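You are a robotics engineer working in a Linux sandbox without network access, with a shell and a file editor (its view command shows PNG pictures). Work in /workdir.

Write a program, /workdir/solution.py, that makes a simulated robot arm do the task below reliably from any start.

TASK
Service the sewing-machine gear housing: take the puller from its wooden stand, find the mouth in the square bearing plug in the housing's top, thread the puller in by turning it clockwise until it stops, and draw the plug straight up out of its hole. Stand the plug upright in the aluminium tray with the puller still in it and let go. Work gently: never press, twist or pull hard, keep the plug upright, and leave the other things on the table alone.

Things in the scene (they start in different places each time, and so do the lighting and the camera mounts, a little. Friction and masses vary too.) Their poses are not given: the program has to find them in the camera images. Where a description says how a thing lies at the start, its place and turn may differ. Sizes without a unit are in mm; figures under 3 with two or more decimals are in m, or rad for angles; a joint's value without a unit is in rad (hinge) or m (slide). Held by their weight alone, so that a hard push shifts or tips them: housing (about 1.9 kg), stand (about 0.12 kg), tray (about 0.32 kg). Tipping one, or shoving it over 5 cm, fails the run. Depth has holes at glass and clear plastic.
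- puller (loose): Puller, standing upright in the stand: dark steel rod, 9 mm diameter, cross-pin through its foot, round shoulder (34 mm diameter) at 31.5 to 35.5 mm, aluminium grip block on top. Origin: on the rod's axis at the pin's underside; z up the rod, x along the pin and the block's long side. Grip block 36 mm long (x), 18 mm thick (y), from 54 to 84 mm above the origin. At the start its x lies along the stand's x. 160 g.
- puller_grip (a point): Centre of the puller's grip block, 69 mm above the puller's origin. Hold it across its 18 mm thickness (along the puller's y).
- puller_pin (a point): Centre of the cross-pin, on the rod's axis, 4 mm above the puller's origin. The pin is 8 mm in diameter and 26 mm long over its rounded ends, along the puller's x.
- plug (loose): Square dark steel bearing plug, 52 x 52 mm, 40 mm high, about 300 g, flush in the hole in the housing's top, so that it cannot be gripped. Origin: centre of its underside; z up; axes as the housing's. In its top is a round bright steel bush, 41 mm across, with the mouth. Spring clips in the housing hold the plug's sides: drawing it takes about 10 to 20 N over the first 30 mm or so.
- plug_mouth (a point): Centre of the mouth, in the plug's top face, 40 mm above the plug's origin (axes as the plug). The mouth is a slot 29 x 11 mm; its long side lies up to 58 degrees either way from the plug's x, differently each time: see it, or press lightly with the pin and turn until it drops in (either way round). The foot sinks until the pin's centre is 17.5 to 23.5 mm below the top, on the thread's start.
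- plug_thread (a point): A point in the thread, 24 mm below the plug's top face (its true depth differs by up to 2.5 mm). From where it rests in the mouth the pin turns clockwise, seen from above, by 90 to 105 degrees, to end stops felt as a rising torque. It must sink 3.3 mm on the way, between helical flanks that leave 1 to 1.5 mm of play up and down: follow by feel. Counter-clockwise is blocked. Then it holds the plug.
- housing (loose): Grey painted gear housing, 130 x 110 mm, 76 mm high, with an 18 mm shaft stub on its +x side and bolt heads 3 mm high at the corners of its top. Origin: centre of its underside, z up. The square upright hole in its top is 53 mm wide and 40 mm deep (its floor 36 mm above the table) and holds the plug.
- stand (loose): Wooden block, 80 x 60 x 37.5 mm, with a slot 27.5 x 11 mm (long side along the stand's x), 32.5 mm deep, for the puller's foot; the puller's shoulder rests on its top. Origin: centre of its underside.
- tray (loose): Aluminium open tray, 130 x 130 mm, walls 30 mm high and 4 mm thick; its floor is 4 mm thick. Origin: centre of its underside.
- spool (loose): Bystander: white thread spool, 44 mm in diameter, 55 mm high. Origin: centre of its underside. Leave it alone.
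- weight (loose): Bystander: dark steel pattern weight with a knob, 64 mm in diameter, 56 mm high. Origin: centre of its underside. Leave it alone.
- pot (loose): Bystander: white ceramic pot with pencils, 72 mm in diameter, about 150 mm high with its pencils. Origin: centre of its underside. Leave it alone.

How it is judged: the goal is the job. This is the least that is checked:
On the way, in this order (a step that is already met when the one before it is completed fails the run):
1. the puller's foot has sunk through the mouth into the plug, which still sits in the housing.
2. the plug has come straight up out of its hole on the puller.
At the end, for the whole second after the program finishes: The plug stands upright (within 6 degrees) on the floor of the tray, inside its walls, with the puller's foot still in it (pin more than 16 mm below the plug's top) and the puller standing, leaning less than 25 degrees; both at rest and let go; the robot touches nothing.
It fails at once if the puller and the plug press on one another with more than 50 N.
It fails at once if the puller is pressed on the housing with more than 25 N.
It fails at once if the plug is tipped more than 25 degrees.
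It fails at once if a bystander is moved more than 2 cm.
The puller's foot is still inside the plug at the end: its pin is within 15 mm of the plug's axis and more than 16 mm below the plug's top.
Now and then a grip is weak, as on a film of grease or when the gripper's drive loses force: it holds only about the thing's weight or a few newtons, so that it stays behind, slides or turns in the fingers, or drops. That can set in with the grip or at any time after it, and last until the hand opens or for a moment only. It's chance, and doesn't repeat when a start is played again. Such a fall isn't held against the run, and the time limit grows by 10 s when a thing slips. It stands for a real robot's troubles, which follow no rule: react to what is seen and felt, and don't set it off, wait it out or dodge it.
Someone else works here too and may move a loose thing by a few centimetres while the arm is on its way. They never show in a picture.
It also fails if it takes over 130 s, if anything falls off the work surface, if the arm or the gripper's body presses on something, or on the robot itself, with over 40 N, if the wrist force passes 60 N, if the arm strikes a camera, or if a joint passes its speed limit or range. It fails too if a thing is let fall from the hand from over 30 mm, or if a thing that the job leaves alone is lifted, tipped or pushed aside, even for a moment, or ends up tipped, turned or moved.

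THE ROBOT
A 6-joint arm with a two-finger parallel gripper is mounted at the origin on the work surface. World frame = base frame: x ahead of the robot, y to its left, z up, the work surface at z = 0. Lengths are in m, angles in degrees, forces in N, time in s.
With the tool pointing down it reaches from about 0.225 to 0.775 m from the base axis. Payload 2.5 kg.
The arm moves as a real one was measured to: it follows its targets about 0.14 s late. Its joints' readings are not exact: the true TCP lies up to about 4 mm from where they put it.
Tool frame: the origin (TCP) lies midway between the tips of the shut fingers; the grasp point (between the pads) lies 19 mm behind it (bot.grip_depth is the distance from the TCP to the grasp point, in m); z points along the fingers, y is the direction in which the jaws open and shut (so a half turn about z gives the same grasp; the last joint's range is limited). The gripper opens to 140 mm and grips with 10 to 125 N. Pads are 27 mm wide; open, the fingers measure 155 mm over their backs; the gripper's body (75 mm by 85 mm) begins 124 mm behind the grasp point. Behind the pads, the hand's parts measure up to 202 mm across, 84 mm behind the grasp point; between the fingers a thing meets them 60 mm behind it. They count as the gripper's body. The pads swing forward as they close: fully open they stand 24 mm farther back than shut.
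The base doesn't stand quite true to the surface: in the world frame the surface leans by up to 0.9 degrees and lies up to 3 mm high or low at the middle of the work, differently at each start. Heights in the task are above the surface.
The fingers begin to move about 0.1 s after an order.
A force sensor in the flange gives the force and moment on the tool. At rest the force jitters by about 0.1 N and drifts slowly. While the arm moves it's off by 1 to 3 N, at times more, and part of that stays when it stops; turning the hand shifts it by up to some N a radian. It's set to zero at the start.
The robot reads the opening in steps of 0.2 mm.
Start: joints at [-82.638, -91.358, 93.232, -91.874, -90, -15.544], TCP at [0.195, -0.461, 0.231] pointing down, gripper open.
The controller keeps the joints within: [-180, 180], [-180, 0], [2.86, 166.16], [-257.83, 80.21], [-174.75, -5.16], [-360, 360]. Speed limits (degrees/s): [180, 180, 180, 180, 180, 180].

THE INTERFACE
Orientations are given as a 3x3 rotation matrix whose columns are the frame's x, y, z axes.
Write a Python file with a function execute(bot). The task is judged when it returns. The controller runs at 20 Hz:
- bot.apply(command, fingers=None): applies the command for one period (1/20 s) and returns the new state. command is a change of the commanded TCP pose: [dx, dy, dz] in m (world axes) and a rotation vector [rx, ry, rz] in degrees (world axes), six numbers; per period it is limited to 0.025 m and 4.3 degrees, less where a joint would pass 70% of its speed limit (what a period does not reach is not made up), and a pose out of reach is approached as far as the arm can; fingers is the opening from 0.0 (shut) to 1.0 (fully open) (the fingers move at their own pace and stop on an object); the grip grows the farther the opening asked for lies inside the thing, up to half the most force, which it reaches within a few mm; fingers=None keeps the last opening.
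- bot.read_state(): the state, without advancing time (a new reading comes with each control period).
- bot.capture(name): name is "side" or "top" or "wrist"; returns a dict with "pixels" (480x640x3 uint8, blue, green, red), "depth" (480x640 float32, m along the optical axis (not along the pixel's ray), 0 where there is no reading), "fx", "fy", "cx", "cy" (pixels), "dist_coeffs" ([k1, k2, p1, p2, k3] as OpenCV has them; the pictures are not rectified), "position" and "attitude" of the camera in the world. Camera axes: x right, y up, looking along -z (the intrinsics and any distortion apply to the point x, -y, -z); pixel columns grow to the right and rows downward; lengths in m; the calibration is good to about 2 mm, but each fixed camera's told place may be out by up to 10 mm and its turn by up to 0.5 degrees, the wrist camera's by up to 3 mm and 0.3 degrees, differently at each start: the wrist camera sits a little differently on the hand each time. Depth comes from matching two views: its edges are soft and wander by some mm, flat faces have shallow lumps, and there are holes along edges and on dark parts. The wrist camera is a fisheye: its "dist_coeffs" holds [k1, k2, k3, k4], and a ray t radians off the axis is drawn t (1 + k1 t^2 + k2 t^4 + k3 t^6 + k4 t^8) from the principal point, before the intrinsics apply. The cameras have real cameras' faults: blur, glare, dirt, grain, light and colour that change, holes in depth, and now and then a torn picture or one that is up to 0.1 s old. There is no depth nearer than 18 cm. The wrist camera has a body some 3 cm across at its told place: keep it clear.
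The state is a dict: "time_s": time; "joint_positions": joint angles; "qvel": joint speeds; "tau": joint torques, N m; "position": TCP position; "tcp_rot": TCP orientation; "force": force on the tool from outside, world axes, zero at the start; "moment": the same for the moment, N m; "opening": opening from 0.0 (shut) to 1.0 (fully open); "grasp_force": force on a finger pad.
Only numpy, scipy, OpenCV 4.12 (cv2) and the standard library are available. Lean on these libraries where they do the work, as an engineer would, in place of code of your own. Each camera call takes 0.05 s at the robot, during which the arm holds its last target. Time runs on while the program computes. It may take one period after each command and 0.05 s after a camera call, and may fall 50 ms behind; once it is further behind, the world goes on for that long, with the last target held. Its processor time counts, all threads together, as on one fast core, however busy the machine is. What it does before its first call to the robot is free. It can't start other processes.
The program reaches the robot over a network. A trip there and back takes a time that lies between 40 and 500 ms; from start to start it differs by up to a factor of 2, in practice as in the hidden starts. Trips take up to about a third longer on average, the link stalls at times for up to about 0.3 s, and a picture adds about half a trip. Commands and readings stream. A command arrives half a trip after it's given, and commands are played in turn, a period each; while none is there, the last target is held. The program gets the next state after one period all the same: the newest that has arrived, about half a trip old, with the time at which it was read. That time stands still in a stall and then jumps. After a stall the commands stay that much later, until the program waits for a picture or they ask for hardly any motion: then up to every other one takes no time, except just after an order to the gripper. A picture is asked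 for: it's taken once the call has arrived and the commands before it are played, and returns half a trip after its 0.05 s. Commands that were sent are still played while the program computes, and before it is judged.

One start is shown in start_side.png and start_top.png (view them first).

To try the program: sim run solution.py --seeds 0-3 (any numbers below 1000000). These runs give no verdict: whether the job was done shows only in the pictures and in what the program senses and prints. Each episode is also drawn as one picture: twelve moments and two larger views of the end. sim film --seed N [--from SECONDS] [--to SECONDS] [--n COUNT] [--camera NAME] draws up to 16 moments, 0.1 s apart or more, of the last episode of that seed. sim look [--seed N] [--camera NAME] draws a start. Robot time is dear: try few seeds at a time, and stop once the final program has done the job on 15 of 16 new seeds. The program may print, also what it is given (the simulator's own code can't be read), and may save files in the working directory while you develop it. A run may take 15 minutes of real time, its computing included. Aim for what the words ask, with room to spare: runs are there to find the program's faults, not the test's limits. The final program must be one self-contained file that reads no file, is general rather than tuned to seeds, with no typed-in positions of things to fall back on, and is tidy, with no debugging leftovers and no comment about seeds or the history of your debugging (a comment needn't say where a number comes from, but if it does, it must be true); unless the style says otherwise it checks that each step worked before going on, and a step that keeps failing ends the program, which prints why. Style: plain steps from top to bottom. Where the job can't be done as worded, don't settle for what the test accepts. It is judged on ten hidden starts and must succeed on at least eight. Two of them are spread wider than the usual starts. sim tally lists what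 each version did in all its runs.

View /workdir/start_side.png

View /workdir/start_top.png

```bash
cd /workdir; ls -la; sim --help; sim run --help; sim look --help; sim film --help; nproc; python3 -V
```

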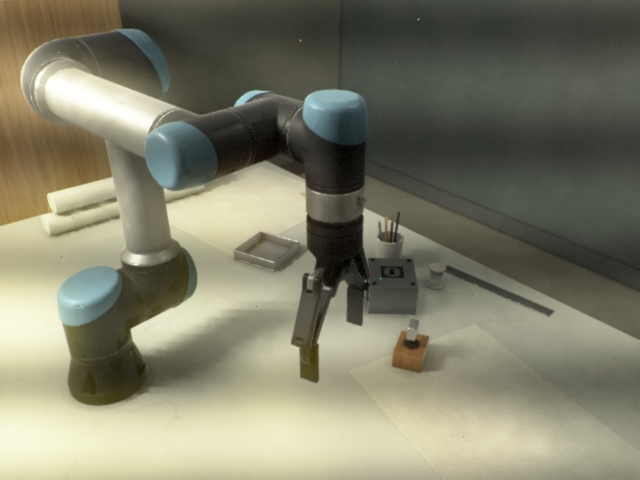

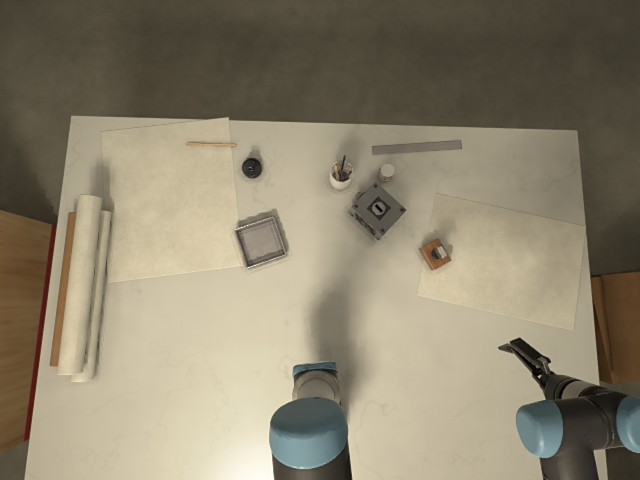

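```text
total 604
drwxr-xr-x  3 agent agent   4096 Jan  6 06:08 .
drwxr-xr-x 23 root  root    4096 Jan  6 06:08 ..
drwxr-xr-x  2 agent agent   4096 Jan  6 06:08 pics
-rw-r--r--  1 agent agent 351465 Jan  1  1970 start_side.png
-rw-r--r--  1 agent agent 252660 Jan  1  1970 start_top.png
usage: sim [-h] {run,look,film,tally} ...

positional arguments:
  {run,look,film,tally}

options:
  -h, --help            show this help message and exit
usage: sim run [-h] [--seeds SEEDS] [--film] program

positional arguments:
  program

options:
  -h, --help     show this help message and exit
  --seeds SEEDS
  --film
usage: sim look [-h] [--seed SEED] [--camera CAMERA]

options:
  -h, --help       show this help message and exit
  --seed SEED
  --camera CAMERA
usage: sim film [-h] [--seed SEED] [--from START] [--to STOP] [--n N]
                [--camera CAMERA]

options:
  -h, --help       show this help message and exit
  --seed SEED
  --from START
  --to STOP
  --n N
  --camera CAMERA
4
Python 3.13.15
```

```bash
cd /workdir; for s in 1 2 3 4 5 6; do sim look --seed $s --camera top; done; sim look --seed 1 --camera wrist; ls pics; sim tally; python3 -c "import cv2,scipy,numpy;print(cv2.__version__,scipy.__version__,numpy.__version__)"; python3 -c "import matplotlib"
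```

```text
picture: /workdir/pics/look_1.png
picture: /workdir/pics/look_2.png
picture: /workdir/pics/look_3.png
picture: /workdir/pics/look_4.png
picture: /workdir/pics/look_5.png
picture: /workdir/pics/look_6.png
picture: /workdir/pics/look_7.png
look_1.png
look_2.png
look_3.png
look_4.png
look_5.png
look_6.png
look_7.png
no runs yet
4.12.0 1.16.1 2.3.5
Traceback (most recent call last):
  File "<string>", line 1, in <module>
    import matplotlib
ModuleNotFoundError: No module named 'matplotlib'
```

```bash
cd /workdir; python3 -c "
import cv2,numpy as np
I=[cv2.imread(f'pics/look_{i}.png') for i in range(1,7)]
print(I[0].shape)
cv2.imwrite('m.png',np.vstack([np.hstack(I[:3]),np.hstack(I[3:])]))"
```

View /workdir/m.png

View /workdir/pics/look_7.png

```text
(480, 640, 3)
```

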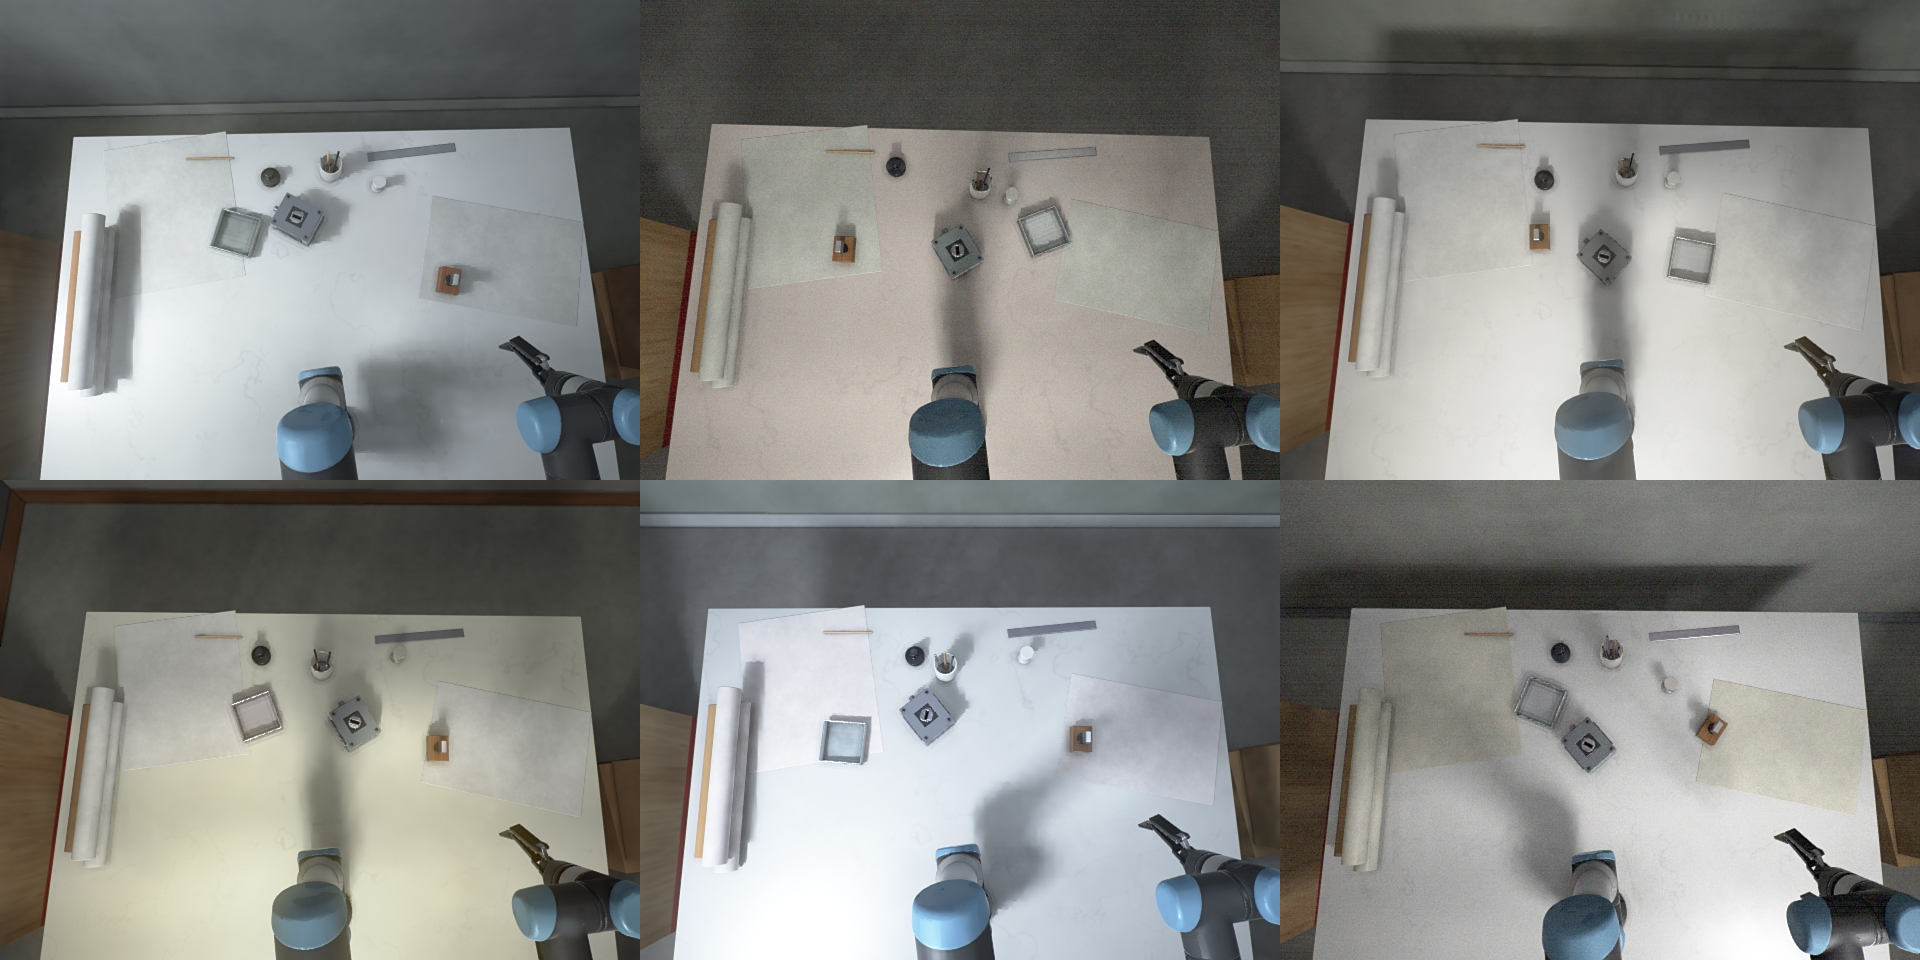

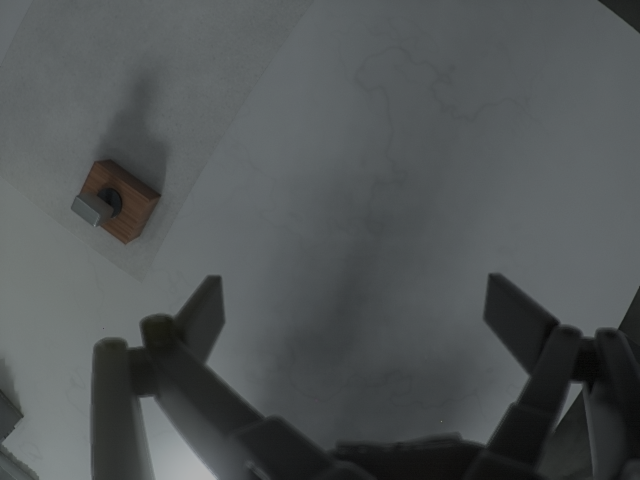

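```bash
cd /workdir; mkdir -p d; cat > cap.py <<'E'
import pickle,time,numpy as np
def execute(bot):
    s=bot.read_state()
    D={'state':s}
    for n in ['top','side','wrist']:
        D[n]=[]
        for k in range(3 if n=='top' else 1):
            D[n].append(bot.capture(n)); print(n,bot.read_state()['time_s'])
    pickle.dump(D,open('/workdir/d/start_%d.pkl'%(time.time()*1000),'wb'))
    np.set_printoptions(precision=4,suppress=True)
    print(s,bot.grip_depth,[a for a in dir(bot) if a[0]!='_'])
    for n in ['top','side','wrist']:
        print(n,{k:v for k,v in D[n][0].items() if k not in('pixels','depth')})
E
time sim run cap.py --seeds 0-5 | cut -c1-700 | head -120; ls d
```

```text
seed 0: ran (3.18 s)
  peaks (forces smoothed over 0.04 s; joint_speed as a share of its limit): {'wrist_N': 0.02, 'joint_speed': 0.0}
  printed:
    top 0.2667
    top 0.6583
    top 1.0083
    side 1.3917
    wrist 1.7667
    {'time_s': 0.0, 'joint_positions': array([-82.6379, -91.3581,  93.2317, -91.8738, -90.0002, -15.5448]), 'qvel': array([ 0.0341, -0.024 , -0.0829, -0.0233, -0.0487,  0.0005]), 'tau': array([ -0.1312, -22.2499, -23.7152,  -2.6642,  -0.0038,   0.0079]), 'position': array([ 0.1946, -0.4606,  0.2312]), 'tcp_rot': array([[ 0.3892, -0.9211, -0.    ],
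           [-0.9211, -0.3892, -0.    ],
           [ 0.    ,  0.    , -1.    ]]), 'force': array([0., 0., 0.]), 'moment': array([-0.    , -0.0006,  0.0004]), 'grasp_force': 0.0, 'opening': 1.0004499999999998} 0.0188 ['PlanningError', 'apply', 'capture', 'grip_depth', 'read_state']
    top {'fx': 382.3, 'fy': 382.3, 'cx': 320.9, 'cy': 238.3, 'dist_coeffs': array([0., 0., 0., 0., 0.]), 'position': array([ 0.3834, -0.0008,  1.2044]), 'attitude': array([[-0.0102,  0.9869, -0.1612],
           [-0.9999, -0.0111, -0.0051],
           [-0.0068,  0.1611,  0.9869]])}
    side {'fx': 608.5333333333333, 'fy': 608.5333333333333, 'cx': 325.76666666666665, 'cy': 255.5, 'dist_coeffs': array([-0.0007,  0.    ,  0.    ,  0.    ,  0.    ]), 'position': array([-0.2602, -0.9861,  0.7954]), 'attitude': array([[ 0.7687,  0.3137, -0.5574],
           [-0.6396,  0.3758, -0.6706],
           [-0.0009,  0.872 ,  0.4895]])}
    wrist {'fx': 419.3, 'fy': 419.0, 'cx': 319.5, 'cy': 239.5, 'dist_coeffs': array([-0.012,  0.   ,  0.   ,  0.   ]), 'position': array([ 0.244 , -0.526 ,  0.4548]), 'attitude': array([[-0.921 ,  0.3782,  0.0932],
           [-0.3895, -0.8948, -0.2182],
           [ 0.0008, -0.2373,  0.9714]])}
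seed 1: ran (3.36 s)
  peaks (forces smoothed over 0.04 s; joint_speed as a share of its limit): {'wrist_N': 0.02, 'joint_speed': 0.0}
  printed:
    top 0.275
    top 0.7167
    top 1.1333
    side 1.5417
    wrist 1.9333
    {'time_s': 0.0, 'joint_positions': array([-82.6379, -91.3581,  93.2317, -91.8738, -90.0002, -15.5441]), 'qvel': array([-0.037 ,  0.0068, -0.0541,  0.0022,  0.0983,  0.0386]), 'tau': array([  0.2964, -22.5988, -23.6838,  -2.6466,   0.0432,   0.0183]), 'position': array([ 0.1946, -0.4606,  0.2312]), 'tcp_rot': array([[ 0.3892, -0.9211, -0.    ],
           [-0.9211, -0.3892, -0.    ],
           [ 0.    ,  0.    , -1.    ]]), 'force': array([0., 0., 0.]), 'moment': array([0.0067, 0.0045, 0.0025]), 'grasp_force': 0.0, 'opening': 1.0004499999999998} 0.0188 ['PlanningError', 'apply', 'capture', 'grip_depth', 'read_state']
    top {'fx': 382.3, 'fy': 382.3, 'cx': 320.9, 'cy': 238.3, 'dist_coeffs': array([0., 0., 0., 0., 0.]), 'position': array([0.3758, 0.0223, 1.2219]), 'attitude': array([[-0.0198,  0.9872, -0.158 ],
           [-0.9998, -0.0205, -0.0025],
           [-0.0057,  0.158 ,  0.9874]])}
    side {'fx': 608.5333333333333, 'fy': 608.5333333333333, 'cx': 325.76666666666665, 'cy': 255.5, 'dist_coeffs': array([-0.0007,  0.    ,  0.    ,  0.    ,  0.    ]), 'position': array([-0.2506, -0.9648,  0.8265]), 'attitude': array([[ 0.7551,  0.3569, -0.5499],
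           [-0.6547,  0.3685, -0.6599],
           [-0.0329,  0.8584,  0.512 ]])}
    wrist {'fx': 419.3, 'fy': 419.0, 'cx': 319.5, 'cy': 239.5, 'dist_coeffs': array([-0.012,  0.   ,  0.   ,  0.   ]), 'position': array([ 0.244 , -0.526 ,  0.4548]), 'attitude': array([[-0.921 ,  0.3782,  0.0932],
           [-0.3895, -0.8948, -0.2182],
           [ 0.0008, -0.2373,  0.9714]])}
seed 2: ran (3.63 s, 0.14 s of it while the program computed)
  peaks (forces smoothed over 0.04 s; joint_speed as a share of its limit): {'wrist_N': 0.02, 'joint_speed': 0.0}
  printed:
    top 0.4417
    top 0.8833
    top 1.3167
    side 1.7667
    wrist 2.2
    {'time_s': 0.0, 'joint_positions': array([-82.6372, -91.3581,  93.2317, -91.8738, -90.0002, -15.5441]), 'qvel': array([-0.0338, -0.0457,  0.0585,  0.0245,  0.0428, -0.0407]), 'tau': array([ -0.2304, -22.2215, -23.7189,  -2.6676,  -0.008 ,  -0.0141]), 'position': array([ 0.1946, -0.4606,  0.2312]), 'tcp_rot': array([[ 0.3892, -0.9211, -0.    ],
           [-0.9211, -0.3892, -0.    ],
           [ 0.    ,  0.    , -1.    ]]), 'force': array([0., 0., 0.]), 'moment': array([-0.0001,  0.001 ,  0.0007]), 'grasp_force': 0.0, 'opening': 1.0004499999999998} 0.0188 ['PlanningError', 'apply', 'capture', 'grip_depth', 'read_state']
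    top {'fx': 382.3, 'fy': 382.3, 'cx': 320.9, 'cy': 238.3, 'dist_coeffs': array([0., 0., 0., 0., 0.]), 'position': array([0.3723, 0.0235, 1.2285]), 'attitude': array([[ 0.0137,  0.9853, -0.17  ],
           [-0.9998,  0.0162,  0.0135],
           [ 0.016 ,  0.1698,  0.9854]])}
    side {'fx': 608.5333333333333, 'fy': 608.5333333333333, 'cx': 325.76666666666665, 'cy': 255.5, 'dist_coeffs': array([-0.0007,  0.    ,  0.    ,  0.    ,  0.    ]), 'position': array([-0.2656, -0.9678,  0.8252]), 'attitude': array([[ 0.7571,  0.3235, -0.5676],
           [-0.6533,  0.3826, -0.6533],
           [ 0.0058,  0.8654,  0.5011]])}
    wrist {'fx': 419.3, 'fy': 419.0, 'cx': 319.5, 'cy': 239.5, 'dist_coeffs': array([-0.012,  0.   ,  0.   ,  0.   ]), 'position': array([ 0.244 , -0.526 ,  0.4548]), 'attitude': array([[-0.921 ,  0.3782,  0.0932],
           [-0.3895, -0.8948, -0.2182],
           [ 0.0008, -0.2373,  0.9714]])}
seed 3: ran (3.48 s, 0.05 s of it while the program computed)
  peaks (forces smoothed over 0.04 s; joint_speed as a share of its limit): {'wrist_N': 0.02, 'joint_speed': 0.0}
  printed:
    top 0.3417
    top 0.775
    top 1.1917
    side 1.625
    wrist 2.0583
    {'time_s': 0.0, 'joint_positions': array([-82.6379, -91.3581,  93.2317, -91.8738, -89.9995, -15.5441]), 'qvel': array([-0.0082,  0.058 ,  0.0414, -0.0077,  0.0223, -0.05  ]), 'tau': array([ -0.38  , -22.5751, -23.7015,  -2.6308,  -0.0206,  -0.0028]), 'position': array([ 0.1946, -0.4606,  0.2312]), 'tcp_rot': array([[ 0.3892, -0.9211,  0.    ],
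           [-0.9211, -0.3892, -0.    ],
           [ 0.    , -0.    , -1.    ]]), 'force': array([0., 0., 0.]), 'moment': array([-0.0053,  0.0008,  0.004 ]), 'grasp_force': 0.0, 'opening': 1.0004499999999998} 0.0188 ['PlanningError', 'apply', 'capture', 'grip_depth', 'read_state']
    top {'fx': 382.3, 'fy': 382.3, 'cx': 320.9, 'cy': 238.3, 'dist_coeffs': array([0., 0., 0., 0., 0.]), 'position': array([0.3699, 0.0145, 1.2245]), 'attitude': array([[ 0.0235,  0.9884, -0.1503],
           [-0.9997,  0.0219, -0.0122],
           [-0.0087,  0.1506,  0.9886]])}
    side {'fx': 608.5333333333333, 'fy': 608.5333333333333, 'cx': 325.76666666666665, 'cy': 255.5, 'dist_coeffs': array([-0.0007,  0.    ,  0.    ,  0.    ,  0.    ]), 'position': array([-0.2928, -0.9552,  0.7843]), 'attitude': array([[ 0.7565,  0.3008, -0.5807],
           [-0.6536,  0.3793, -0.6549],
           [ 0.0232,  0.875 ,  0.4835]])}
    wrist {'fx': 419.3, 'fy': 419.0, 'cx': 319.5, 'cy': 239.5, 'dist_coeffs': array([-0.012,  0.   ,  0.   ,  0.   ]), 'position': array([ 0.244 , -0.526 ,  0.4548]), 'attitude': array([[-0.921 ,  0.3782,  0.0932],
           [-0.3895, -0.8948, -0.2182],
           [ 0.0008, -0.2373,  0.9714]])}
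seed 4: ran (3.3 s)
  peaks (forces smoothed over 0.04 s; joint_speed as a share of its limit): {'wrist_N': 0.02, 'joint_speed': 0.0}
  printed:
    top 0.2917
    top 0.6833
    top 1.0667
    side 1.5
    wrist 1.8917
    {'time_s': 0.0, 'joint_positions': array([-82.6379, -91.3581,  93.2317, -91.8738, -90.0002, -15.5441]), 'qvel': array([-0.0222,  0.0127, -0.0423, -0.0207, -0.0511,  0.0136]), 'tau': array([  0.2501, -22.7297, -23.6932,  -2.6378,  -0.0006,  -0.0106]), 'position': array([ 0.1946, -0.4606,  0.2312]), 'tcp_rot': array([[ 0.3892, -0.9211, -0.    ],
           [-0.9211, -0.3892, -0.    ],
           [ 0.    ,  0.    , -1.    ]]), 'force': array([0., 0., 0.]), 'moment': array([ 0.0009, -0.0018,  0.0082]), 'grasp_force': 0.0, 'opening': 1.0004499999999998} 0.0188 ['PlanningError', 'apply', 'capture', 'grip_depth', 'read_state']
    top {'fx': 382.3, 'fy': 382.3, 'cx': 320.9, 'cy': 238.3, 'dist_coeffs': array([0., 0., 0., 0., 0.]), 'position': array([0.3733, 0.0108, 1.226 ]), 'attitude': array([[ 0.0091,  0.9866, -0.163 ],
           [-0.9999,  0.0071, -0.013 ],
           [-0.0117,  0.1631,  0.9865]])}
    side {'fx': 608.5333333333333, 'fy': 608.5333333333333, 'cx': 325.76666666666665, 'cy': 255.5, 'dist_coeffs': array([-0.0007,  0.    ,  0.    ,  0.    ,  0.    ]), 'position': array([-0.2379, -0.9918,  0.8431]), 'attitude': array([[ 0.7853,  0.3247, -0.5272],
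           [-0.6191,  0.4008, -0.6753],
           [-0.0079,  0.8567,  0.5158]])}
    wrist {'fx': 419.3, 'fy': 419.0, 'cx': 319.5, 'cy': 239.5, 'dist_coeffs': array([-0.012,  0.   ,  0.   ,  0.   ]), 'position': array([ 0.244 , -0.526 ,  0.4548]), 'attitude': array([[-0.921 ,  0.3782,  0.0932],
           [-0.3895, -0.8948, -0.2182],
           [ 0.0008, -0.2373,  0.9714]])}
seed 5: ran (4.32 s)
  peaks (forces smoothed over 0.04 s; joint_speed as a share of its limit): {'wrist_N': 0.03, 'joint_speed': 0.0}
  printed:
    top 0.4083
    top 0.975
    top 1.6
    side 2.2167
    wrist 2.8333
    {'time_s': 0.0, 'joint_positions': array([-82.6372, -91.3581,  93.2317, -91.8738, -90.0002, -15.5448]), 'qvel': array([ 0.0157,  0.0698, -0.0664, -0.0281, -0.0072, -0.0023]), 'tau': array([ -0.2205, -22.1506, -23.7501,  -2.6561,  -0.0258,   0.0092]), 'position': array([ 0.1946, -0.4606,  0.2312]), 'tcp_rot': array([[ 0.3892, -0.9211, -0.    ],
           [-0.9211, -0.3892, -0.    ],
           [ 0.    ,  0.    , -1.    ]]), 'force': array([0., 0., 0.]), 'moment': array([-0.0079, -0.0028, -0.0007]), 'grasp_force': 0.0, 'opening': 1.0004499999999998} 0.0188 ['PlanningError', 'apply', 'capture', 'grip_depth', 'read_state']
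    top {'fx': 382.3, 'fy': 382.3, 'cx': 320.9, 'cy': 238.3, 'dist_coeffs': array([0., 0., 0., 0., 0.]), 'position': array([0.373 , 0.0162, 1.2094]), 'attitude': array([[-0.0188,  0.9873, -0.1578],
           [-0.9998, -0.0179,  0.0068],
           [ 0.0038,  0.1579,  0.9875]])}
    side {'fx': 608.5333333333333, 'fy': 608.5333333333333, 'cx': 325.76666666666665, 'cy': 255.5, 'dist_coeffs': array([-0.0007,  0.    ,  0.    ,  0.    ,  0.    ]), 'position': array([-0.2797, -0.9797,  0.81  ]), 'attitude': array([[ 0.7534,  0.3372, -0.5645],
           [-0.6567,  0.3424, -0.6719],
           [-0.0333,  0.8769,  0.4795]])}
    wrist {'fx': 419.3, 'fy': 419.0, 'cx': 319.5, 'cy': 239.5, 'dist_coeffs': array([-0.012,  0.   ,  0.   ,  0.   ]), 'position': array([ 0.244 , -0.526 ,  0.4548]), 'attitude': array([[-0.921 ,  0.3782,  0.0932],
           [-0.3895, -0.8948, -0.2182],
           [ 0.0008, -0.2373,  0.9714]])}
start_1799216118201.pkl
start_1799216119084.pkl
start_1799216120836.pkl
start_1799216125433.pkl
start_1799216146148.pkl
start_1799216151626.pkl

real	1m11.381s
user	0m0.068s
sys	0m0.051s
```

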